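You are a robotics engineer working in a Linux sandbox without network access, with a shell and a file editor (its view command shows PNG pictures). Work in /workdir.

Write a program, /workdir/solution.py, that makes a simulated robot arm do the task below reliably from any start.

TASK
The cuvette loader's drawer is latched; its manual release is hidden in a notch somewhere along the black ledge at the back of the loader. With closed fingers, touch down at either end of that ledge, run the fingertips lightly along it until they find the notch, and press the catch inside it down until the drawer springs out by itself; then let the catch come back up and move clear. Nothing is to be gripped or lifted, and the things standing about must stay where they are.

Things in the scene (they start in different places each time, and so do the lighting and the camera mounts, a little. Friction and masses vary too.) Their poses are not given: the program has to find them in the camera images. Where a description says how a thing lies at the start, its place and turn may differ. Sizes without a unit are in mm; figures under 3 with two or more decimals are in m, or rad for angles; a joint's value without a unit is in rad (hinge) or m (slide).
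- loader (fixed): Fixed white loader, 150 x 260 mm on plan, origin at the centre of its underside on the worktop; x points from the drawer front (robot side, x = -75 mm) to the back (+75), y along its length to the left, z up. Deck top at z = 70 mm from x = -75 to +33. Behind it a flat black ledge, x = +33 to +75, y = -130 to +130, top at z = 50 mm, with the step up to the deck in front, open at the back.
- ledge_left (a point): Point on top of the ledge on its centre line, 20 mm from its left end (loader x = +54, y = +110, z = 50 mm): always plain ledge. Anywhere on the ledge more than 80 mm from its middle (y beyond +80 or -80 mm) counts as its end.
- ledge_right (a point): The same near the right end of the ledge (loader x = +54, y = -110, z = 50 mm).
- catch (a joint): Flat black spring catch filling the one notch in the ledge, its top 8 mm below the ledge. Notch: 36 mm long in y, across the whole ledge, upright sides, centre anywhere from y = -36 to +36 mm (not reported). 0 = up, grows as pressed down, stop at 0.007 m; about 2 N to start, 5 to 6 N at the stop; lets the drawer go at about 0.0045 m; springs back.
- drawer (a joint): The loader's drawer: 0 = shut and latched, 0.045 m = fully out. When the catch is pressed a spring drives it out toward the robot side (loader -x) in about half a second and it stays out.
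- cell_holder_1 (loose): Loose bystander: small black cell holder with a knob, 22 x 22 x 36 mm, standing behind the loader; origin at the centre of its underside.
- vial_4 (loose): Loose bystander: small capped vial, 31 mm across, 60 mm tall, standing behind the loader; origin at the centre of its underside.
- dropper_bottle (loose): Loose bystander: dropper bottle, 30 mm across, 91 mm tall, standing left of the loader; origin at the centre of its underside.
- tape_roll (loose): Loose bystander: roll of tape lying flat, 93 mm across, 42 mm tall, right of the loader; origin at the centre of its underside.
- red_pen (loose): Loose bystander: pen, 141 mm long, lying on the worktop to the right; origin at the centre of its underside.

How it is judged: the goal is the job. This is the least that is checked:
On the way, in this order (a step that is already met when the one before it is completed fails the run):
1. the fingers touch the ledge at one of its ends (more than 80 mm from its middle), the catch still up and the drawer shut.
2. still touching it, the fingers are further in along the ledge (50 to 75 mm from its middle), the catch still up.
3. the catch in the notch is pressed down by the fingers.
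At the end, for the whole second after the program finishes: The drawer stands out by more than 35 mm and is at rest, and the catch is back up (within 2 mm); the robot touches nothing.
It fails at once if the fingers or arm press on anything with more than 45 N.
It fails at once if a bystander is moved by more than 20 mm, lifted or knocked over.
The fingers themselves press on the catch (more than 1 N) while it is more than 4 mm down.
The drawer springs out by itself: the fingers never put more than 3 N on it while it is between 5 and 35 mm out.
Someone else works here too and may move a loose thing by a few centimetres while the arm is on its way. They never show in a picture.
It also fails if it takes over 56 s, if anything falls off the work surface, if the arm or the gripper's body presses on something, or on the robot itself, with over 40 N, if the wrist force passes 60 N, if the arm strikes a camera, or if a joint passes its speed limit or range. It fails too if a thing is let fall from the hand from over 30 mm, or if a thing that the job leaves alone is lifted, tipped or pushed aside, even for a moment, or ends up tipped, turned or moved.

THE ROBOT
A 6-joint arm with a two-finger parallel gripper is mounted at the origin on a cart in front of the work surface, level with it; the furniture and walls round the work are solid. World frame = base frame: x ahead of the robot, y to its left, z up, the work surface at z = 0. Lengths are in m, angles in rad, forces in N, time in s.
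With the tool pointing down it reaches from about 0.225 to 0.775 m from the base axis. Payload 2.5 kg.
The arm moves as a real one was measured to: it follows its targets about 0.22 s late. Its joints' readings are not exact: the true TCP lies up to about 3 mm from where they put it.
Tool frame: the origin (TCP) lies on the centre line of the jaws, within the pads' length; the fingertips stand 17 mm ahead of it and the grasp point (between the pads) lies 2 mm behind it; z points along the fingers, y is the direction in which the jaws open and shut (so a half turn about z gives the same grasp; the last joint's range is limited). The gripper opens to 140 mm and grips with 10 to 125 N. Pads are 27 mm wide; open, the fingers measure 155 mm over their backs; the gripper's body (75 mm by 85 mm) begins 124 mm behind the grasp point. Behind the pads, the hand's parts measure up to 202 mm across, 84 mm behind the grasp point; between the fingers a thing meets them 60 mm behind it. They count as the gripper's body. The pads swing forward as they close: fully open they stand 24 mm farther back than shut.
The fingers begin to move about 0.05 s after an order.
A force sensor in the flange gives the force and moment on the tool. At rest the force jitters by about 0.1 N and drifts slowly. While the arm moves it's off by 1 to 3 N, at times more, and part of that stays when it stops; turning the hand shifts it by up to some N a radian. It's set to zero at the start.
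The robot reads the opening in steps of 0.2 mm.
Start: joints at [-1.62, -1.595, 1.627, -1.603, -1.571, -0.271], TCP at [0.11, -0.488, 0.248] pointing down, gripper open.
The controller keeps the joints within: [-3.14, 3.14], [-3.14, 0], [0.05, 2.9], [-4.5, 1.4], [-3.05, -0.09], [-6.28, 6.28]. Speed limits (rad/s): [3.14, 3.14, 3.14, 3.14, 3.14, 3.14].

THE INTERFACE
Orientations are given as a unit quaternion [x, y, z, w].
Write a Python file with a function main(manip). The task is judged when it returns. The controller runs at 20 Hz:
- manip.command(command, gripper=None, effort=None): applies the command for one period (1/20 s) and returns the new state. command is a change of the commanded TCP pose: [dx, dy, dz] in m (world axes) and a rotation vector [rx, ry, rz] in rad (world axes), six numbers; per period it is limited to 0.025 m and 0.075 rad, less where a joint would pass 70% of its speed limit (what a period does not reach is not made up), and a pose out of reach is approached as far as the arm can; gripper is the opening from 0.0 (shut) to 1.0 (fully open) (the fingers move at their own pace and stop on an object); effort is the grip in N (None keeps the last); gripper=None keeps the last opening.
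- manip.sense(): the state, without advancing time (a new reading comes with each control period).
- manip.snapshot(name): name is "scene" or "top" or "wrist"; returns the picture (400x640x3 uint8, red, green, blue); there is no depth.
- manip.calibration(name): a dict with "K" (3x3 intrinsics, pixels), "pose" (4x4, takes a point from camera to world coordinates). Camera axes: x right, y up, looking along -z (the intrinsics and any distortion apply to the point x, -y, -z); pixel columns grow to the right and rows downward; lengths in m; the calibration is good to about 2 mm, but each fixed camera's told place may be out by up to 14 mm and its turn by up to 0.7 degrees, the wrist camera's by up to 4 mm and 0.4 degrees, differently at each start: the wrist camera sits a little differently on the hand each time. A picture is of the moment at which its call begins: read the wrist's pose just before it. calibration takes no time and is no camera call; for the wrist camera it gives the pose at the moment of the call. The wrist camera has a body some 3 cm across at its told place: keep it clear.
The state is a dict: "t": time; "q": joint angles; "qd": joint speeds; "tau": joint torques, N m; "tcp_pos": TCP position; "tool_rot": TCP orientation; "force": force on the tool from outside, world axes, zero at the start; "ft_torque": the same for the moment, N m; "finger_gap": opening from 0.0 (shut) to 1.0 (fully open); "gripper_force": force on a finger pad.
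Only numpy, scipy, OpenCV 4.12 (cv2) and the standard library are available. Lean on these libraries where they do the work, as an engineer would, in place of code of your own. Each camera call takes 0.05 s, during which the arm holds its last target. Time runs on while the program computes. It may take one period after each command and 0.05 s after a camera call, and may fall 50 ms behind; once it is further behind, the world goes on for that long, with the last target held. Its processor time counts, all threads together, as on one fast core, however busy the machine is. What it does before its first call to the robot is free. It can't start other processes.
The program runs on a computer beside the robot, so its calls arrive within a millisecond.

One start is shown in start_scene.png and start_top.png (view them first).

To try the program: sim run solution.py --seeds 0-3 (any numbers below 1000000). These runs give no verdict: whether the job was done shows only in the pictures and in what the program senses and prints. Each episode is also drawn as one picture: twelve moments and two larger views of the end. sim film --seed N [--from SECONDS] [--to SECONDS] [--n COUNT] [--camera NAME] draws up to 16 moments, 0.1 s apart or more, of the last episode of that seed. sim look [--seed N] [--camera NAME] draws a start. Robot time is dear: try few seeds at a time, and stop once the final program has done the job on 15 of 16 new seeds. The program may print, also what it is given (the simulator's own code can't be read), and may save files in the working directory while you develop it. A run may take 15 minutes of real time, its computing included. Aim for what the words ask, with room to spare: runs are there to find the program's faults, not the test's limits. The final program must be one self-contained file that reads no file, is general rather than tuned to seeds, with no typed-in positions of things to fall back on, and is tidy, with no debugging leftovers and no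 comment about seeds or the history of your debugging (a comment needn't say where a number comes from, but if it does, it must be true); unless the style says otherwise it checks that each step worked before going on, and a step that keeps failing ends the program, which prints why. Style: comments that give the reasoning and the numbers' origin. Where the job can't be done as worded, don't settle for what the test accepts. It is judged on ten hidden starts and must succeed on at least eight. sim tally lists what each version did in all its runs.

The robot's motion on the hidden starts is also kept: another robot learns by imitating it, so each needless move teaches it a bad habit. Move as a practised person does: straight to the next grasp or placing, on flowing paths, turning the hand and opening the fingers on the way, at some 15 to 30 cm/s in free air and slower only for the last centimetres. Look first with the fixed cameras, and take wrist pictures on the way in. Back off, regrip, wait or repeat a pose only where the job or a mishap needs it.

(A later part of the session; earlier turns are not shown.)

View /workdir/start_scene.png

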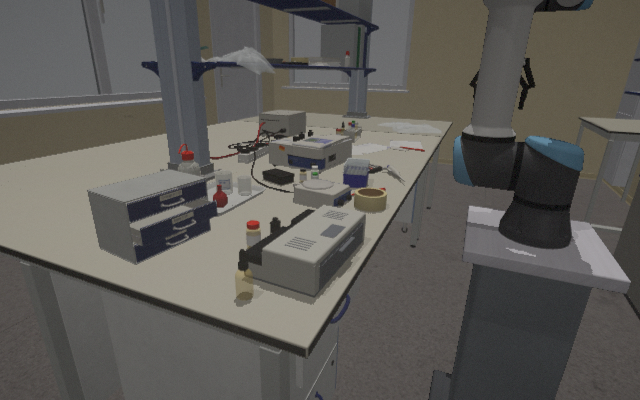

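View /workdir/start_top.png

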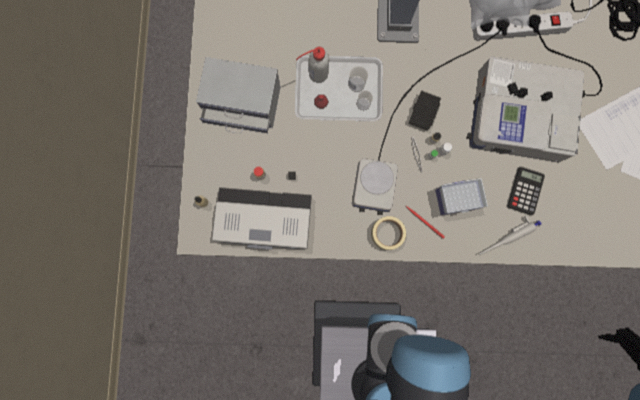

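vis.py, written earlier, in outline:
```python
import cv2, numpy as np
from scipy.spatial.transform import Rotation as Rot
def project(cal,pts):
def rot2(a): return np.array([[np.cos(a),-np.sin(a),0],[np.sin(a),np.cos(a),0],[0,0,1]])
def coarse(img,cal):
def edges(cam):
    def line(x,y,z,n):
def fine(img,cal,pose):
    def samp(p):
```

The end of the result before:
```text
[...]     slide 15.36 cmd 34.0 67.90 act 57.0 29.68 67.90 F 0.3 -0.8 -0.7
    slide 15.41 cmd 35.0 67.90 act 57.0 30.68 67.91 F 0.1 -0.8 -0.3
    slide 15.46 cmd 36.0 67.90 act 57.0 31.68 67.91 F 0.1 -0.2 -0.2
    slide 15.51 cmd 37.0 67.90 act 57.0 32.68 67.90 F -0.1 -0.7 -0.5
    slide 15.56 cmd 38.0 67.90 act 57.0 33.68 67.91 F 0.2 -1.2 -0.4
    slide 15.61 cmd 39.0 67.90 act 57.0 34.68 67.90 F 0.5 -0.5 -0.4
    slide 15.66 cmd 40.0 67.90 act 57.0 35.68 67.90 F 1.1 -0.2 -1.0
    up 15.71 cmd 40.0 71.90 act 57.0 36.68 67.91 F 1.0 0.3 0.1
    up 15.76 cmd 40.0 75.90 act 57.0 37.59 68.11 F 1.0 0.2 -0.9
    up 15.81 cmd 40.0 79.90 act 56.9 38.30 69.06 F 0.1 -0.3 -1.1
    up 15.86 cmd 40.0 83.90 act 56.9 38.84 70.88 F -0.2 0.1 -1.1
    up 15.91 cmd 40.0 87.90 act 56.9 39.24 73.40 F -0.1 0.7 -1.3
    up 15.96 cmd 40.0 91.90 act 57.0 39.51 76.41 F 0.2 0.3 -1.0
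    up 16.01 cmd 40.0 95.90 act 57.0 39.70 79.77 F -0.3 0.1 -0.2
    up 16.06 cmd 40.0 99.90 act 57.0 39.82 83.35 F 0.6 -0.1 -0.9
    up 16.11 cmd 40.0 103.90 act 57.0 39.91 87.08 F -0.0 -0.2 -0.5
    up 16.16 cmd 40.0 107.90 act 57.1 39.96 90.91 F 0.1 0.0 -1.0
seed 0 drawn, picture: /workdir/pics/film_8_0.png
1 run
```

```bash
cd /workdir; cat > solution.py <<'E'
"""Release the cuvette loader's drawer by feeling along its ledge for the catch.

The top camera finds the loader roughly and the wrist camera exactly, on the way
in. The shut fingers touch down at the ledge's right end (the one nearer the
arm's start), slide left until they sink into the notch, press the catch until
the scene camera sees the drawer out, and lift clear.

Units are m, rad, N and s. "Loader axes" are the task's: x from the drawer front
to the back, y along the ledge to the left, z up.
"""
import cv2
import numpy as np
from scipy.interpolate import BPoly
from scipy.spatial.transform import Rotation

DT = 0.05                       # control period
UP = np.array([0.0, 0.0, 1.0])

# Sizes from the task description.
FRONT_X, STEP_X, BACK_X = -0.075, 0.033, 0.075
HALF_LENGTH = 0.130
LEDGE_Z, DECK_Z = 0.050, 0.070
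NOTCH_LENGTH, NOTCH_RANGE = 0.036, 0.036
CATCH_DEPTH = 0.008             # catch top below the ledge
DRAWER_TRAVEL = 0.045
TIP_AHEAD = 0.017               # fingertips ahead of the TCP

# The jaws' opening direction lies along the ledge: the shut tips are 15 mm thick
# (measured in wrist pictures), which leaves 21 mm of play in the notch.
TIP_THICKNESS = 0.015
NOTCH_PLAY = NOTCH_LENGTH - TIP_THICKNESS
# The 27 mm pads run 3 mm behind the ledge's centre line: 10 mm clear of the step
# (the wrist camera may be 6 mm out) and still inside the back edge.
TRACK_X = 0.057
START_Y = -0.106                # midway in the end zone, which is 80 to 130 mm out
HOVER = 0.0045                  # the arm's 3 mm height error and a margin

CRUISE, ACCEL = 0.28, 0.5       # free air
TOUCH_SPEED = 0.004             # with the arm's lag this lands with about 10 N
SLIDE_SPEED = 0.025             # gives 0.8 s over the notch's play to notice it
# Against the ledge the arm gives about 1 mm per 18 N (measured), so a target this
# far below the measured height presses with about 4.5 N.
PRELOAD = 0.00025
SINK = 0.0005                   # three times the ledge's measured unevenness
# Between the release (4.5 mm) and the stop (7 mm), after 0.3 mm of give in the arm.
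CATCH_STROKE = 0.0064
FORCE_LIMIT = 25.0              # well under the task's 45 N


class StepFailed(Exception):
    """A step did not work and the job cannot go on."""


def turn(yaw):
    return Rotation.from_rotvec(yaw * UP).as_matrix()


def smoothstep(u):
    u = np.clip(u, 0.0, 1.0)
    return u * u * (3 - 2 * u)


class Loader:
    """The loader's pose on the worktop."""

    def __init__(self, origin, yaw):
        self.origin, self.yaw, self.axes = origin, yaw, turn(yaw)

    def to_world(self, points):
        return self.origin + np.asarray(points) @ self.axes.T

    def to_local(self, points):
        return (points - self.origin) @ self.axes


class Picture:
    """One camera picture with the camera's pose at that moment."""

    def __init__(self, manip, name):
        calibration = manip.calibration(name)
        pose = np.asarray(calibration["pose"])
        self.eye = pose[:3, 3]
        self.ray_to_pixel = calibration["K"] @ np.diag([1, -1, -1]) @ pose[:3, :3].T
        grey = cv2.cvtColor(manip.snapshot(name), cv2.COLOR_RGB2GRAY)
        # On a log scale contrast hardly depends on the lighting; the offset keeps
        # the noise in black areas down.
        self.shade = cv2.GaussianBlur(np.log(grey.astype(np.float32) + 20), (0, 0), 0.8)

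    def sample(self, points):
        """Shade at a rows x columns x 3 array of world points."""
        pixels = (points - self.eye) @ self.ray_to_pixel.T
        pixels = (pixels[..., :2] / pixels[..., 2:]).astype(np.float32)
        return cv2.remap(self.shade, pixels, None, cv2.INTER_LINEAR,
                         borderMode=cv2.BORDER_REPLICATE)


def find_loader(picture):
    """Rough pose from the top camera: a black strip behind a white deck."""
    cell = 0.004
    xs = np.arange(FRONT_X, BACK_X + 0.016, cell)
    ys = np.arange(-HALF_LENGTH - 0.010, HALF_LENGTH + 0.011, cell)
    x, y = np.meshgrid(xs, ys)
    template = np.float32((x < STEP_X) | (x > BACK_X) | (abs(y) > HALF_LENGTH))

    # Search a plan view, at ledge height, of all the arm can reach ahead of it,
    # for every turn that leaves the drawer on the robot's side.
    best_score, best = -1.0, None
    for yaw in np.radians(np.arange(-60, 61, 3)):
        axes = turn(yaw)
        corner = np.array([0.5, 0.0, LEDGE_Z]) - axes @ [0.7, 0.8, 0.0]
        to_pixels = picture.ray_to_pixel @ np.c_[axes[:, :2] * cell, corner - picture.eye]
        plan = cv2.warpPerspective(picture.shade, to_pixels, (350, 400),
                                   flags=cv2.INTER_LINEAR | cv2.WARP_INVERSE_MAP,
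                                   borderMode=cv2.BORDER_REPLICATE)
        match = cv2.matchTemplate(plan, template, cv2.TM_CCOEFF_NORMED)
        _, score, _, (column, row) = cv2.minMaxLoc(match)
        if score > best_score:
            origin = corner + axes @ [column * cell - xs[0], row * cell - ys[0], -LEDGE_Z]
            best_score, best = score, Loader(origin, yaw)
    return best if best_score > 0.75 else None      # the loader scores about 0.9


def edge_contrast(picture, loader, edges, axis, shifts, gap):
    """How much lighter it is outside two opposite edges than inside, for each
    shift of the loader along the axis that is normal to them."""
    normal = np.eye(3)[axis]
    contrast = 0.0
    for side, edge in zip((-1, 1), edges):
        points = edge + shifts[:, None, None] * normal
        outside = picture.sample(loader.to_world(points + side * gap * normal))
        inside = picture.sample(loader.to_world(points - side * gap * normal))
        contrast = contrast + (outside - inside).mean(axis=1) / 2
    return contrast


def refine_loader(picture, loader):
    """Fit the ledge's black outline in a wrist picture; None if it isn't there."""
    ends = [np.linspace([STEP_X + 0.007, y, LEDGE_Z], [BACK_X - 0.005, y, LEDGE_Z], 8)
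            for y in (-HALF_LENGTH, HALF_LENGTH)]
    # The first pass covers the top camera's error (14 mm and 0.7 degrees from 1.35 m
    # make 30 mm), the second two steps of the first either way.
    for reach, swing, gap in ((0.040, 0.07, 0.002), (0.004, 0.028, 0.001)):
        # The step's face is black up to the deck's rounded edge and the back face down
        # to the foot, so from behind the outline is the back face's lower edge.
        back_z = 0.002 if loader.to_local(picture.eye)[0] > BACK_X else LEDGE_Z
        sides = [np.linspace([x, -0.12, z], [x, 0.12, z], 30)
                 for x, z in ((STEP_X, DECK_Z - 0.002), (BACK_X, back_z))]
        shifts = np.linspace(-reach, reach, 41)
        turned = [Loader(loader.origin, loader.yaw + d) for d in np.linspace(-swing, swing, 15)]
        across = np.array([edge_contrast(picture, t, sides, 0, shifts, gap) for t in turned])
        i, j = np.unravel_index(across.argmax(), across.shape)
        loader = Loader(turned[i].to_world([shifts[j], 0, 0]), turned[i].yaw)
        along = edge_contrast(picture, loader, ends, 1, shifts, gap)
        loader = Loader(loader.to_world([0, shifts[along.argmax()], 0]), loader.yaw)
    # True fits score about 0.7 on the sides and 0.3 or more on the ends.
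    return loader if across.max() > 0.3 and along.max() > 0.1 else None


def drawer_moved(before, after, loader):
    """Share of the scene camera's view of the drawer's path that has changed."""
    x, y = np.meshgrid(np.linspace(FRONT_X - DRAWER_TRAVEL, FRONT_X - DRAWER_TRAVEL / 2, 10),
                       np.linspace(-0.08, 0.08, 30))
    points = loader.to_world(np.dstack([x, y, np.full_like(x, DECK_Z / 2)]))
    return np.mean(abs(after.sample(points) - before.sample(points)) > 0.15)


class Arm:
    """Takes absolute targets and sends the changes that the controller wants."""

    def __init__(self, manip):
        self.manip = manip
        self.state = manip.sense()
        self.target = np.array(self.state["tcp_pos"])
        self.attitude = Rotation.from_quat(self.state["tool_rot"])
        self.force_zero = np.zeros(3)

    @property
    def position(self):
        return np.array(self.state["tcp_pos"])

    @property
    def force(self):
        return self.state["force"] - self.force_zero

    def step(self, target, attitude=None):
        """One control period, with the fingers shut."""
        attitude = self.attitude if attitude is None else attitude
        change = np.r_[target - self.target, (attitude * self.attitude.inv()).as_rotvec()]
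        self.state = self.manip.command(change, gripper=0.0)
        self.target, self.attitude = np.array(target), attitude

    def feel(self, target):
        """A step at the loader, where a large force means something is wrong."""
        self.step(target)
        if np.linalg.norm(self.force) > FORCE_LIMIT:
            raise StepFailed("the fingers met an unexpected resistance")

    def rise(self, height, duration):
        start, steps = self.target, round(duration / DT)
        for i in range(1, steps + 1):
            self.step(start + height * smoothstep(i / steps) * UP)
        for _ in range(5):                          # the arm follows 0.22 s late
            self.step(self.target)


def look(manip, camera, locate, *prior):
    """Locate the loader in a picture, taking another only if that fails."""
    for _ in range(3):
        loader = locate(Picture(manip, camera), *prior)
        if loader is not None:
            return loader
    raise StepFailed(f"the {camera} camera does not show the loader's ledge")


def approach(arm, loader):
    """Fly in one curve to just above the ledge's right end; returns the loader's
    pose as corrected by the wrist camera on the way."""
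    def hover_pose(loader):
        point = loader.to_world([TRACK_X, START_Y, LEDGE_Z + TIP_AHEAD + HOVER])
        return np.r_[point, loader.yaw]

    # A Bezier curve that sets off level and comes down plumb beside the step.
    start, start_attitude = arm.target, arm.attitude
    planned = hover_pose(loader)
    goal = planned[:3]
    controls = np.array([start, start + 0.4 * (goal - start) * [1, 1, 0],
                         goal + 0.22 * UP, goal + 0.10 * UP, goal])
    curve = BPoly(controls[:, None], [0, 1])(np.linspace(0, 1, 400))
    arc = np.r_[0, np.cumsum(np.linalg.norm(np.diff(curve, axis=0), axis=1))]

    # Path left at each wrist picture: the whole ledge is in view at the first; the
    # second, from nearer, checks and sharpens it.
    pictures_at = [0.18, 0.08]
    aim, left, speed = planned, arc[-1], 0.0
    while left > 0:
        # Braking in proportion to the path left makes the last centimetres slow.
        speed = min(speed + ACCEL * DT, CRUISE, TOUCH_SPEED + 3.0 * left)
        left = max(left - speed * DT, 0.0)
        done = arc[-1] - left
        aim = aim + 0.2 * (hover_pose(loader) - aim)        # blends corrections in
        point = [np.interp(done, arc, c) for c in curve.T] + aim[:3] - goal
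        # Fingers down and tool x along loader x, which puts the camera behind the
        # ledge, where the hand does not hide it.
        final = Rotation.from_matrix(turn(aim[3]) @ np.diag([1, -1, -1]))
        swing = (final * start_attitude.inv()).as_rotvec()
        share = smoothstep(done / (arc[-1] - 0.10))
        arm.step(point, Rotation.from_rotvec(share * swing) * start_attitude)

        if pictures_at and left < pictures_at[0]:
            pictures_at.pop(0)
            loader = look(arm.manip, "wrist", refine_loader, loader)
        # Turning the hand shifts the force sensor's zero, so follow it while in free air.
        arm.force_zero = arm.force_zero + 0.3 * arm.force

    if arm.state["finger_gap"] > 0.02:
        raise StepFailed("the fingers did not shut")
    if np.linalg.norm(arm.position - arm.target) > 0.004:
        raise StepFailed("the arm did not arrive above the ledge")
    return loader


def touch_down(arm):
    """Creep down until the ledge pushes back."""
    lowest = LEDGE_Z + TIP_AHEAD - HOVER - 0.001
    while arm.force[2] < 2.0:                       # free-air noise here is under 1 N
        if arm.position[2] < lowest:
            raise StepFailed("the ledge is not under the fingers")
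        arm.feel(arm.target - TOUCH_SPEED * DT * UP)


def slide_to_notch(arm, loader):
    """Slide left until the tips sink. Returns the loader y of the notch's middle
    and the TCP's height on the ledge just before it.

    The force reading chatters while the pads rub but the height reading is clean,
    so the target is kept PRELOAD below the measured height. That holds a light,
    even pressure on the ledge, and over the notch it lets the tips sink.
    """
    y, speed = loader.to_local(arm.target)[1], 0.0
    trail = []                                      # measured y, z and upward force
    while y < NOTCH_RANGE + NOTCH_LENGTH / 2 + 0.010:
        speed = min(speed + 0.1 * DT, SLIDE_SPEED)
        y += speed * DT
        arm.feel(loader.to_world([TRACK_X, y, arm.position[2] - PRELOAD]))
        trail.append([*loader.to_local(arm.position)[1:], arm.force[2]])

        ys, zs, forces = np.array(trail[-16:]).T
        level = np.median(zs[:6])                   # the ledge 0.5 to 0.8 s ago
        if zs[-1] < level - SINK and forces[-3:].mean() < 2.0:
            # The tips began to sink where their trailing side left the ledge.
            middle = ys[zs > level - PRELOAD][-1] + NOTCH_PLAY / 2
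            if abs(middle) > NOTCH_RANGE + 0.015:
                raise StepFailed("the fingers lost the ledge where no notch can be")
            return middle, level
    raise StepFailed("no notch was felt along the ledge")


def press_catch(arm, loader, notch_y, level):
    """Press the catch and hold it until the drawer is seen to have come out."""
    shut = Picture(arm.manip, "scene")
    _, y0, z0 = loader.to_local(arm.target)
    y1 = max(y0, notch_y)                           # a little past the middle will do
    z1 = level - CATCH_DEPTH - CATCH_STROKE
    steps = 20                                      # 1 s: 15 mm/s on average
    for i in range(1, steps + 1):
        y = y0 + (y1 - y0) * smoothstep(i / 4)
        arm.feel(loader.to_world([TRACK_X, y, z0 + (z1 - z0) * smoothstep(i / steps)]))

    for _ in range(15):                             # 3 s; the drawer needs about 0.5 s
        for _ in range(3):
            arm.feel(arm.target)
        if drawer_moved(shut, Picture(arm.manip, "scene"), loader) > 0.5:
            return
    raise StepFailed(f"the drawer stayed shut with {arm.force[2]:.1f} N on the catch")


def main(manip):
    arm = Arm(manip)
    try:
        loader = look(manip, "top", find_loader)
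        loader = approach(arm, loader)
        touch_down(arm)
        notch_y, level = slide_to_notch(arm, loader)
        press_catch(arm, loader, notch_y, level)
        report = f"Drawer released; the notch was at y = {notch_y * 1000:+.0f} mm."
    except StepFailed as reason:
        report = f"Stopped: {reason}."
    # Straight up lets the catch rise and leaves the tips some 35 mm above the deck.
    if arm.position[2] < DECK_Z + TIP_AHEAD + 0.035:
        arm.rise(0.07, 0.7)
    print(report)
E
cat > harness.txt <<'E'

import pickle
_main=main
class W:
    def __init__(s,m): s.m=m; s.log=[]; s.pics=[]; s.cmd=np.array(m.sense()['tcp_pos'])
    def sense(s): return s.m.sense()
    def calibration(s,n): return s.m.calibration(n)
    def snapshot(s,n):
        c=s.m.calibration(n); t=s.m.sense()['t']; im=s.m.snapshot(n); s.pics.append((n,t,im,c)); return im
    def command(s,c,**k):
        st=s.m.command(c,**k); s.cmd=s.cmd+c[:3]; s.log.append((s.cmd,st)); return st
_ap=approach;_sl=slide_to_notch;_td=touch_down;_dm=drawer_moved;I={'dm':[]}
def approach(arm,l):
    I['co']=(l.origin,l.yaw);l=_ap(arm,l);I['l']=(l.origin,l.yaw);I['f0']=arm.force_zero;I['i0']=len(arm.manip.log);return l
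def slide_to_notch(arm,l):
    I['i1']=len(arm.manip.log);r=_sl(arm,l);I['i2']=len(arm.manip.log);I['n']=r;return r
def drawer_moved(*a):
    r=_dm(*a);I['dm'].append(np.round(r,3));return r
def main(m):
    w=W(m);_main(w)
    w.snapshot('scene');w.snapshot('top')
    n='d/run_%.4f_%.4f.pkl'%tuple(I['co'][0][:2]);print(n,I['dm'])
    pickle.dump(dict(I=I,log=w.log,pics=w.pics),open(n,'wb'))
E
cat > show.py <<'E'
import pickle,sys,numpy as np
from vis import rot2
d=pickle.load(open(sys.argv[1],'rb'));I=d['I'];O,a=I['l'];R=rot2(a);print(I)
for i,(c,s) in enumerate(d['log']):
    if i>I['i0']-30: print(i,'%.2f cmd %.1f %.1f %.2f act %.1f %.2f %.2f F %.1f %.1f %.1f'%(s['t'],*((c-O)@R*1e3),*((s['tcp_pos']-O)@R*1e3),*((s['force']-I['f0'])@R)))
E
cat solution.py harness.txt > t.py; sim run t.py --seeds 0; python3 show.py d/run_*
```

```text
seed 0: ran (14.91 s, 0.11 s of it while the program computed)
  peaks (forces smoothed over 0.04 s; joint_speed as a share of its limit): {'wrist_N': 14.77, 'joint_speed': 0.27}
  printed:
    Drawer released; the notch was at y = +30 mm.
    d/run_0.4656_0.2854.pkl [np.float64(0.517)]
seed 0 drawn, picture: /workdir/pics/film_9_0.png
1 run
{'dm': [np.float64(0.517)], 'co': (array([4.65584253e-01, 2.85391935e-01, 6.93889390e-18]), np.float64(-0.20943951023931956)), 'l': (array([4.51713690e-01, 2.92480481e-01, 6.93889390e-18]), np.float64(-0.19943951023931955)), 'f0': array([-9.67545346, -3.76431578, -0.03559725]), 'i0': 87, 'i1': 107, 'i2': 221, 'n': (np.float64(0.03033176604471956), np.float64(0.06830313644678863))}
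58 3.16 cmd 52.2 -132.1 172.09 act 44.6 -179.22 204.52 F -0.2 -0.1 -0.1
59 3.21 cmd 54.0 -123.8 160.91 act 46.8 -168.23 198.09 F -0.1 -0.6 0.4
60 3.26 cmd 55.4 -117.0 148.67 act 48.9 -157.54 190.58 F 0.5 0.7 0.8
61 3.36 cmd 56.4 -112.9 137.52 act 52.4 -138.62 172.91 F 0.0 -0.2 -1.1
62 3.41 cmd 57.0 -110.2 127.70 act 53.6 -131.52 164.74 F -0.9 0.1 0.3
63 3.46 cmd 57.3 -108.6 119.20 act 54.8 -125.62 156.59 F -0.2 1.0 1.0
64 3.51 cmd 57.4 -107.6 111.91 act 55.7 -120.76 148.06 F 0.6 0.9 -0.6
65 3.56 cmd 57.4 -107.0 105.67 act 56.4 -116.88 139.45 F 0.7 -0.7 -0.4
66 3.61 cmd 57.4 -106.6 100.36 act 56.8 -113.86 131.14 F -0.2 0.3 -1.7
67 3.66 cmd 57.4 -106.3 95.84 act 57.1 -111.59 123.37 F -0.1 -0.2 -0.7
68 3.71 cmd 57.3 -106.2 91.99 act 57.3 -109.92 116.29 F 0.2 -0.4 -0.3
69 3.76 cmd 57.3 -106.1 88.72 act 57.4 -108.72 109.96 F 0.3 0.1 0.1
70 3.81 cmd 57.2 -106.1 85.93 act 57.4 -107.86 104.37 F 0.3 -0.3 -0.7
71 3.86 cmd 57.2 -106.0 83.57 act 57.4 -107.26 99.49 F -0.1 -0.2 0.0
72 3.91 cmd 57.1 -106.0 81.56 act 57.3 -106.85 95.25 F 0.4 0.4 -0.5
73 3.96 cmd 57.1 -106.0 79.85 act 57.3 -106.57 91.60 F -0.3 0.2 -0.0
74 4.01 cmd 57.1 -106.0 78.40 act 57.3 -106.38 88.49 F -0.1 0.7 -0.1
75 4.06 cmd 57.1 -106.0 77.16 act 57.2 -106.25 85.77 F -0.1 0.3 0.4
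76 4.11 cmd 57.1 -106.0 76.11 act 57.2 -106.17 83.45 F 0.3 0.1 0.2
77 4.16 cmd 57.1 -106.0 75.22 act 57.2 -106.10 81.50 F 0.3 -0.5 0.1
78 4.21 cmd 57.0 -106.0 74.46 act 57.1 -106.06 79.81 F 0.3 0.2 -0.1
79 4.26 cmd 57.0 -106.0 73.82 act 57.1 -106.05 78.36 F 0.9 -0.4 0.1
80 4.31 cmd 57.0 -106.0 73.27 act 57.1 -106.03 77.13 F 0.4 -0.0 -0.7
81 4.36 cmd 57.0 -106.0 72.81 act 57.1 -106.03 76.08 F -0.2 -0.1 -0.7
82 4.41 cmd 57.0 -106.0 72.41 act 57.0 -106.02 75.20 F -0.4 0.2 -0.4
83 4.46 cmd 57.0 -106.0 72.07 act 57.0 -106.01 74.45 F 0.2 -0.0 -0.1
84 4.51 cmd 57.0 -106.0 71.79 act 57.0 -106.01 73.81 F 0.1 -0.3 0.0
85 4.56 cmd 57.0 -106.0 71.54 act 57.0 -106.01 73.26 F 0.2 0.3 0.0
86 4.61 cmd 57.0 -106.0 71.50 act 57.0 -106.01 72.79 F -0.3 -0.0 0.3
87 4.66 cmd 57.0 -106.0 71.30 act 57.0 -106.01 72.42 F -0.2 -0.3 0.2
88 4.71 cmd 57.0 -106.0 71.10 act 57.0 -106.00 72.11 F -0.2 -0.2 0.4
89 4.76 cmd 57.0 -106.0 70.90 act 57.0 -106.00 71.85 F -0.1 -0.2 -0.0
90 4.81 cmd 57.0 -106.0 70.70 act 57.0 -106.00 71.62 F -0.3 -0.3 0.1
91 4.86 cmd 57.0 -106.0 70.50 act 57.0 -106.01 71.39 F -0.2 -0.3 -0.1
92 4.91 cmd 57.0 -106.0 70.30 act 57.0 -106.00 71.18 F 0.1 -0.1 -0.1
93 4.96 cmd 57.0 -106.0 70.10 act 57.0 -106.00 70.98 F -0.3 0.0 -0.1
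94 5.01 cmd 57.0 -106.0 69.90 act 57.0 -106.00 70.77 F -0.2 -0.2 -0.2
95 5.06 cmd 57.0 -106.0 69.70 act 57.0 -106.00 70.57 F -0.1 -0.1 -0.2
96 5.11 cmd 57.0 -106.0 69.50 act 57.0 -106.00 70.36 F -0.4 -0.3 0.2
97 5.16 cmd 57.0 -106.0 69.30 act 57.0 -106.00 70.17 F -0.6 -0.5 -0.1
98 5.21 cmd 57.0 -106.0 69.10 act 57.0 -106.00 69.97 F -0.3 -0.4 0.1
99 5.26 cmd 57.0 -106.0 68.90 act 57.0 -106.00 69.77 F -0.2 -0.5 0.4
100 5.31 cmd 57.0 -106.0 68.70 act 57.0 -106.00 69.56 F -0.1 -0.3 -0.1
101 5.36 cmd 57.0 -106.0 68.50 act 57.0 -106.00 69.36 F -0.3 -0.1 0.4
102 5.41 cmd 57.0 -106.0 68.30 act 57.0 -106.00 69.16 F -0.3 0.1 0.1
103 5.46 cmd 57.0 -106.0 68.10 act 57.0 -106.00 68.96 F -0.3 -0.6 0.2
104 5.51 cmd 57.0 -106.0 67.90 act 57.0 -106.00 68.77 F -0.1 -0.3 0.2
105 5.56 cmd 57.0 -106.0 67.70 act 57.0 -106.00 68.57 F 0.0 -0.2 0.3
106 5.61 cmd 57.0 -106.0 67.50 act 57.0 -105.99 68.45 F -2.7 -0.9 6.7
107 5.66 cmd 57.0 -105.7 68.20 act 57.0 -105.98 68.42 F -4.2 -1.6 10.0
108 5.71 cmd 57.0 -105.2 68.17 act 57.0 -105.96 68.42 F -4.8 -2.1 10.8
109 5.76 cmd 57.0 -104.5 68.17 act 57.0 -105.93 68.43 F -4.4 -2.7 9.7
110 5.81 cmd 57.0 -103.5 68.18 act 57.0 -105.86 68.43 F -4.5 -3.6 9.5
111 5.86 cmd 57.0 -102.2 68.18 act 57.0 -105.73 68.44 F -4.5 -6.1 10.0
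112 5.91 cmd 57.0 -101.0 68.19 act 57.1 -105.55 68.45 F -5.4 -10.3 11.7
113 5.96 cmd 57.0 -99.7 68.20 act 57.2 -104.84 68.47 F -0.4 -5.5 4.1
114 6.01 cmd 57.0 -98.5 68.22 act 57.3 -103.71 68.46 F 0.2 -2.9 1.1
115 6.06 cmd 57.0 -97.2 68.21 act 57.3 -102.55 68.47 F 0.7 -0.8 1.0
116 6.11 cmd 57.0 -96.0 68.22 act 57.3 -101.43 68.47 F 0.4 1.2 1.0
117 6.16 cmd 57.0 -94.7 68.22 act 57.3 -100.26 68.47 F 0.2 1.2 1.0
118 6.21 cmd 57.0 -93.5 68.22 act 57.3 -99.08 68.48 F 0.7 -0.3 0.9
119 6.26 cmd 57.0 -92.2 68.23 act 57.3 -97.86 68.48 F 0.6 -1.0 0.9
120 6.31 cmd 57.0 -91.0 68.23 act 57.3 -96.63 68.47 F 0.2 -0.9 1.5
121 6.36 cmd 57.0 -89.7 68.22 act 57.3 -95.38 68.47 F 0.4 -0.7 2.6
122 6.41 cmd 57.0 -88.5 68.22 act 57.3 -94.14 68.48 F 0.1 -0.7 3.8
123 6.46 cmd 57.0 -87.2 68.23 act 57.3 -92.89 68.47 F -0.4 -0.9 4.8
124 6.51 cmd 57.0 -86.0 68.22 act 57.3 -91.64 68.48 F -1.0 -1.8 5.9
125 6.56 cmd 57.0 -84.7 68.23 act 57.3 -90.39 68.48 F -0.8 -2.8 6.2
126 6.61 cmd 57.0 -83.5 68.23 act 57.3 -89.15 68.47 F -0.4 -2.9 6.8
127 6.66 cmd 57.0 -82.2 68.22 act 57.3 -87.90 68.47 F -0.1 -3.2 7.4
128 6.71 cmd 57.0 -81.0 68.22 act 57.3 -86.65 68.48 F -0.2 -3.8 7.3
129 6.76 cmd 57.0 -79.7 68.23 act 57.3 -85.40 68.47 F -0.7 -4.7 7.7
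130 6.81 cmd 57.0 -78.5 68.22 act 57.3 -84.14 68.48 F -0.6 -5.5 7.4
131 6.86 cmd 57.0 -77.2 68.23 act 57.3 -82.90 68.47 F -0.7 -5.4 7.6
132 6.91 cmd 57.0 -76.0 68.22 act 57.3 -81.65 68.48 F -1.0 -5.4 8.2
133 6.96 cmd 57.0 -74.7 68.23 act 57.3 -80.40 68.48 F -0.9 -6.1 7.8
134 7.01 cmd 57.0 -73.5 68.23 act 57.3 -79.15 68.48 F -0.6 -6.3 7.7
135 7.06 cmd 57.0 -72.2 68.23 act 57.3 -77.89 68.47 F -0.7 -6.2 7.7
136 7.11 cmd 57.0 -71.0 68.22 act 57.3 -76.65 68.48 F -1.0 -5.7 7.8
137 7.16 cmd 57.0 -69.7 68.23 act 57.3 -75.39 68.48 F -0.4 -5.6 8.5
138 7.21 cmd 57.0 -68.5 68.23 act 57.3 -74.15 68.48 F -0.5 -5.4 7.7
139 7.26 cmd 57.0 -67.2 68.23 act 57.3 -72.89 68.48 F -0.3 -5.4 7.3
140 7.31 cmd 57.0 -66.0 68.23 act 57.3 -71.64 68.48 F 0.2 -5.4 7.4
141 7.36 cmd 57.0 -64.7 68.23 act 57.3 -70.39 68.48 F -0.1 -4.9 7.5
142 7.41 cmd 57.0 -63.5 68.23 act 57.3 -69.14 68.48 F -0.4 -4.1 7.5
143 7.46 cmd 57.0 -62.2 68.23 act 57.3 -67.89 68.48 F -0.2 -3.1 6.9
144 7.51 cmd 57.0 -61.0 68.23 act 57.3 -66.64 68.48 F -0.3 -1.7 6.5
145 7.56 cmd 57.0 -59.7 68.23 act 57.3 -65.39 68.48 F 0.0 -0.9 6.0
146 7.61 cmd 57.0 -58.5 68.23 act 57.3 -64.14 68.49 F -0.1 -0.4 4.7
147 7.66 cmd 57.0 -57.2 68.24 act 57.3 -62.90 68.49 F 0.1 -0.2 3.7
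148 7.71 cmd 57.0 -56.0 68.24 act 57.3 -61.65 68.49 F 0.1 0.0 2.4
149 7.76 cmd 57.0 -54.7 68.24 act 57.3 -60.40 68.49 F 0.7 -0.2 1.6
150 7.81 cmd 57.0 -53.5 68.24 act 57.3 -59.15 68.49 F 1.3 -0.7 0.7
151 7.86 cmd 57.0 -52.2 68.24 act 57.3 -57.91 68.49 F 1.5 -1.0 1.3
152 7.91 cmd 57.0 -51.0 68.24 act 57.3 -56.66 68.49 F 0.9 -0.0 1.1
153 7.96 cmd 57.0 -49.7 68.24 act 57.3 -55.42 68.49 F 0.1 0.6 0.9
154 8.01 cmd 57.0 -48.5 68.24 act 57.3 -54.20 68.48 F 0.3 -1.2 0.8
155 8.06 cmd 57.0 -47.2 68.23 act 57.3 -52.98 68.47 F 0.2 -5.4 3.2
156 8.11 cmd 57.0 -46.0 68.22 act 57.3 -51.76 68.47 F -0.1 -5.5 4.4
157 8.16 cmd 57.0 -44.7 68.22 act 57.3 -50.54 68.45 F 0.0 -3.9 3.3
158 8.21 cmd 57.0 -43.5 68.20 act 57.3 -49.24 68.43 F -0.3 -2.3 2.1
159 8.26 cmd 57.0 -42.2 68.18 act 57.1 -47.73 68.31 F -0.1 -0.5 1.1
160 8.31 cmd 57.0 -41.0 68.06 act 57.1 -46.56 68.32 F 0.1 -0.9 0.9
161 8.36 cmd 57.0 -39.7 68.07 act 57.1 -45.31 68.31 F 0.2 -5.2 0.9
162 8.41 cmd 57.0 -38.5 68.06 act 57.2 -44.06 68.30 F -1.4 -6.0 5.7
163 8.46 cmd 57.0 -37.2 68.05 act 57.2 -42.82 68.31 F -0.7 -3.1 6.2
164 8.51 cmd 57.0 -36.0 68.06 act 57.2 -41.60 68.31 F -0.1 0.8 2.7
165 8.56 cmd 57.0 -34.7 68.06 act 57.2 -40.37 68.30 F 1.0 -0.7 1.0
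166 8.61 cmd 57.0 -33.5 68.05 act 57.2 -39.15 68.30 F 0.6 -0.4 0.5
167 8.66 cmd 57.0 -32.2 68.05 act 57.3 -37.92 68.30 F -0.0 0.5 0.5
168 8.71 cmd 57.0 -31.0 68.05 act 57.3 -36.67 68.29 F 0.5 -3.6 0.8
169 8.76 cmd 57.0 -29.7 68.04 act 57.2 -35.41 68.28 F 0.3 -6.9 3.1
170 8.81 cmd 57.0 -28.5 68.03 act 57.3 -34.12 68.28 F -1.0 -6.7 6.5
171 8.86 cmd 57.0 -27.2 68.03 act 57.3 -32.86 68.29 F -0.5 -6.0 7.3
172 8.91 cmd 57.0 -26.0 68.04 act 57.3 -31.61 68.29 F -0.5 -2.5 6.7
173 8.96 cmd 57.0 -24.7 68.04 act 57.3 -30.38 68.29 F -0.1 -0.8 3.1
174 9.01 cmd 57.0 -23.5 68.04 act 57.3 -29.14 68.29 F 0.8 -1.5 1.3
175 9.06 cmd 57.0 -22.2 68.04 act 57.3 -27.91 68.29 F 0.0 -0.7 0.9
176 9.11 cmd 57.0 -21.0 68.04 act 57.3 -26.67 68.29 F -0.3 0.7 0.9
177 9.16 cmd 57.0 -19.7 68.04 act 57.3 -25.42 68.29 F 0.6 -1.4 0.7
178 9.21 cmd 57.0 -18.5 68.04 act 57.3 -24.16 68.29 F 0.1 -7.7 2.0
179 9.26 cmd 57.0 -17.2 68.04 act 57.3 -22.89 68.29 F -1.1 -7.3 6.6
180 9.31 cmd 57.0 -16.0 68.04 act 57.3 -21.62 68.29 F -0.5 -7.2 7.7
181 9.36 cmd 57.0 -14.7 68.04 act 57.3 -20.36 68.29 F 0.1 -2.9 7.2
182 9.41 cmd 57.0 -13.5 68.04 act 57.3 -19.12 68.29 F -0.5 -0.2 3.8
183 9.46 cmd 57.0 -12.2 68.04 act 57.3 -17.89 68.30 F 1.0 -1.4 1.1
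184 9.51 cmd 57.0 -11.0 68.05 act 57.3 -16.66 68.30 F 0.8 0.0 0.5
185 9.56 cmd 57.0 -9.7 68.05 act 57.3 -15.42 68.29 F 0.2 1.0 0.8
186 9.61 cmd 57.0 -8.5 68.04 act 57.3 -14.17 68.29 F 0.9 -4.8 1.1
187 9.66 cmd 57.0 -7.2 68.04 act 57.3 -12.90 68.29 F -0.4 -8.1 5.0
188 9.71 cmd 57.0 -6.0 68.04 act 57.3 -11.61 68.30 F -0.7 -7.4 7.2
189 9.76 cmd 57.0 -4.7 68.05 act 57.3 -10.35 68.30 F -0.0 -4.4 7.5
190 9.81 cmd 57.0 -3.5 68.05 act 57.3 -9.12 68.31 F 0.1 -0.6 3.6
191 9.86 cmd 57.0 -2.2 68.06 act 57.3 -7.89 68.31 F 0.9 -1.2 1.0
192 9.91 cmd 57.0 -1.0 68.06 act 57.3 -6.66 68.31 F 0.2 0.6 1.4
193 9.96 cmd 57.0 0.3 68.06 act 57.3 -5.41 68.30 F 0.0 -1.3 0.9
194 10.01 cmd 57.0 1.5 68.05 act 57.3 -4.15 68.30 F -0.3 -7.7 2.4
195 10.06 cmd 57.0 2.8 68.05 act 57.3 -2.86 68.30 F -0.9 -6.2 7.4
196 10.11 cmd 57.0 4.0 68.05 act 57.3 -1.60 68.31 F -0.4 -4.2 8.1
197 10.16 cmd 57.0 5.3 68.06 act 57.3 -0.36 68.31 F 0.1 0.7 3.1
198 10.21 cmd 57.0 6.5 68.06 act 57.3 0.86 68.31 F 0.9 -1.0 0.6
199 10.26 cmd 57.0 7.8 68.06 act 57.3 2.09 68.31 F -0.3 1.0 0.8
200 10.31 cmd 57.0 9.0 68.06 act 57.3 3.34 68.31 F 0.7 -4.0 0.5
201 10.36 cmd 57.0 10.3 68.06 act 57.3 4.62 68.31 F -0.6 -7.6 5.8
202 10.41 cmd 57.0 11.5 68.06 act 57.3 5.91 68.31 F -0.7 -6.2 7.8
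203 10.46 cmd 57.0 12.8 68.06 act 57.3 7.16 68.32 F -0.6 0.2 4.6
204 10.51 cmd 57.0 14.0 68.07 act 57.3 8.38 68.32 F 1.2 -0.9 0.9
205 10.56 cmd 57.0 15.3 68.07 act 57.3 9.61 68.31 F -0.1 1.3 1.2
206 10.61 cmd 57.0 16.5 68.06 act 57.3 10.85 68.31 F 0.6 -6.4 1.8
207 10.66 cmd 57.0 17.8 68.06 act 57.3 12.12 68.30 F 0.5 -6.9 6.6
208 10.71 cmd 57.0 19.0 68.05 act 57.3 13.32 68.31 F 0.4 -2.2 4.2
209 10.76 cmd 57.0 20.3 68.06 act 57.3 14.45 68.29 F -0.1 -3.9 3.6
210 10.81 cmd 57.0 21.5 68.04 act 57.3 15.71 68.28 F -0.2 -4.1 3.6
211 10.86 cmd 57.0 22.8 68.03 act 57.2 17.13 68.25 F -0.1 -0.3 0.2
212 10.91 cmd 57.0 24.0 68.00 act 57.1 18.56 68.12 F 0.5 -0.2 -0.3
213 10.96 cmd 57.0 25.3 67.87 act 57.0 19.83 68.07 F 0.3 -0.1 -0.7
214 11.01 cmd 57.0 26.5 67.82 act 57.0 21.09 68.03 F 0.2 -0.3 -0.6
215 11.06 cmd 57.0 27.8 67.78 act 57.0 22.35 68.00 F 0.3 -0.5 -0.2
216 11.11 cmd 57.0 29.0 67.75 act 57.0 23.60 67.95 F -0.3 -0.8 -0.7
217 11.16 cmd 57.0 30.3 67.70 act 57.0 24.85 67.90 F -0.7 -0.3 -0.6
218 11.21 cmd 57.0 31.5 67.65 act 57.0 26.09 67.85 F -0.4 -0.1 -0.7
219 11.26 cmd 57.0 32.8 67.60 act 57.0 27.34 67.81 F -0.5 -1.0 -0.2
220 11.31 cmd 57.0 34.0 67.56 act 57.0 28.59 67.76 F -0.4 -0.6 -0.4
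221 11.41 cmd 57.0 34.0 67.46 act 57.0 31.02 67.66 F 0.1 -0.5 -0.5
222 11.46 cmd 57.0 34.0 67.17 act 57.0 31.95 67.63 F 0.4 -0.3 -0.4
223 11.51 cmd 57.0 34.0 66.73 act 57.0 32.65 67.57 F -0.0 -0.1 -0.7
224 11.56 cmd 57.0 34.0 66.14 act 57.0 33.11 67.45 F -0.2 -0.2 0.0
225 11.61 cmd 57.0 34.0 65.42 act 57.0 33.42 67.24 F -0.3 -0.2 -0.1
226 11.66 cmd 57.0 34.0 64.61 act 57.0 33.63 66.93 F -0.0 -0.3 0.3
227 11.71 cmd 57.0 34.0 63.71 act 57.0 33.77 66.50 F 0.1 -0.2 0.2
228 11.76 cmd 57.0 34.0 62.75 act 57.0 33.85 65.95 F 0.1 -0.4 0.3
229 11.81 cmd 57.0 34.0 61.75 act 57.0 33.91 65.30 F 0.2 -0.1 -0.1
230 11.86 cmd 57.0 34.0 60.73 act 57.0 33.94 64.55 F 0.1 -0.1 0.1
231 11.91 cmd 57.0 34.0 59.71 act 57.0 33.97 63.73 F 0.6 -0.1 0.3
232 11.96 cmd 57.0 34.0 58.71 act 57.0 33.98 62.84 F 0.8 0.1 -0.2
233 12.01 cmd 57.0 34.0 57.75 act 57.0 33.99 61.91 F 0.3 -0.5 -0.5
234 12.06 cmd 57.0 34.0 56.85 act 57.0 33.99 60.95 F 0.2 0.2 -0.3
235 12.11 cmd 57.0 34.0 56.04 act 57.1 34.03 60.09 F -1.0 -0.7 4.3
236 12.16 cmd 57.0 34.0 55.32 act 57.1 34.04 59.25 F -1.2 -0.5 4.0
237 12.21 cmd 57.0 34.0 54.73 act 57.1 34.05 58.39 F -1.4 -1.0 4.5
238 12.26 cmd 57.0 34.0 54.29 act 57.1 34.05 57.57 F -1.7 -0.4 4.8
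239 12.31 cmd 57.0 34.0 54.00 act 57.1 34.06 56.82 F -1.8 -0.7 5.2
240 12.36 cmd 57.0 34.0 53.90 act 57.1 34.04 56.13 F -0.9 -0.3 3.7
241 12.41 cmd 57.0 34.0 53.90 act 57.1 34.04 55.54 F -1.5 -0.5 3.8
242 12.46 cmd 57.0 34.0 53.90 act 57.1 34.05 55.12 F -1.3 -0.5 4.0
243 12.51 cmd 57.0 34.0 53.90 act 57.1 34.05 54.81 F -0.7 -0.2 4.2
244 12.61 cmd 57.0 34.0 54.92 act 57.1 34.05 54.48 F -0.8 -0.6 4.5
245 12.66 cmd 57.0 34.0 57.78 act 57.1 34.05 54.44 F -0.5 -0.2 4.5
246 12.71 cmd 57.0 34.0 62.17 act 57.1 34.02 54.71 F -0.5 -0.4 3.9
247 12.76 cmd 57.0 34.0 67.78 act 57.1 34.01 55.66 F -0.4 -0.1 3.4
248 12.81 cmd 57.0 34.0 74.31 act 57.0 34.00 57.53 F 0.0 0.6 1.9
249 12.86 cmd 57.0 34.0 81.45 act 57.0 33.99 60.42 F -0.2 -0.5 0.4
250 12.91 cmd 57.0 34.0 88.90 act 57.0 33.97 64.28 F -0.1 -0.4 -1.2
251 12.96 cmd 57.0 34.0 96.35 act 57.0 33.98 69.16 F 0.3 -0.3 -0.4
252 13.01 cmd 57.0 34.0 103.49 act 57.0 34.02 74.85 F 0.7 -0.5 -0.6
253 13.06 cmd 57.0 34.0 110.03 act 57.1 34.06 81.13 F 0.3 0.3 -0.3
254 13.11 cmd 57.0 34.0 115.64 act 57.2 34.11 87.71 F -0.1 0.4 -0.7
255 13.16 cmd 57.0 34.0 120.03 act 57.3 34.15 94.34 F 0.3 0.2 -0.1
256 13.21 cmd 57.0 34.0 122.88 act 57.3 34.17 100.71 F 0.4 -0.5 -0.3
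257 13.26 cmd 57.0 34.0 123.90 act 57.3 34.18 106.56 F -0.3 -0.1 -0.4
258 13.31 cmd 57.0 34.0 123.90 act 57.3 34.19 111.57 F -0.1 -0.1 -0.1
259 13.36 cmd 57.0 34.0 123.90 act 57.3 34.19 115.49 F 0.1 0.1 0.2
260 13.41 cmd 57.0 34.0 123.90 act 57.3 34.16 118.32 F -0.4 0.3 -0.0
261 13.46 cmd 57.0 34.0 123.90 act 57.2 34.12 120.24 F -0.7 0.4 0.0
262 13.51 cmd 57.0 34.0 123.90 act 57.1 34.09 121.53 F -0.4 0.4 -0.1
```

View /workdir/pics/film_9_0.png

```bash
cd /workdir; cat > dr.py <<'E'
import pickle,sys,numpy as np,cv2
from vis import *
rows=[]
for f in sys.argv[1:]:
    d=pickle.load(open(f,'rb'));O,a=d['I']['l'];R=rot2(a)
    ps=[p for p in d['pics'] if p[0]=='scene'];ps=[ps[0],ps[1],ps[-2],ps[-1]];r=[]
    for n,t,im,c in ps:
        u0=project(c,O+R@[-0.05,0,0.04]).astype(int)-[70,55]
        z=cv2.resize(im[u0[1]:u0[1]+110,u0[0]:u0[0]+140],None,fx=3,fy=3,interpolation=cv2.INTER_CUBIC)
        for x in (-.075,-.0975,-.12):
          for y in (-.08,0,.08):
            cv2.circle(z,tuple(((project(c,O+R@[x,y,.035])-u0+.5)*3).astype(int)),1,(255,0,0),-1)
        cv2.putText(z,'%.2f'%t,(5,20),0,.6,(255,255,0));r.append(z)
    rows.append(np.hstack(r))
cv2.imwrite('m.png',np.vstack(rows)[...,::-1])
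E
python3 dr.py d/run_*
```

View /workdir/m.png

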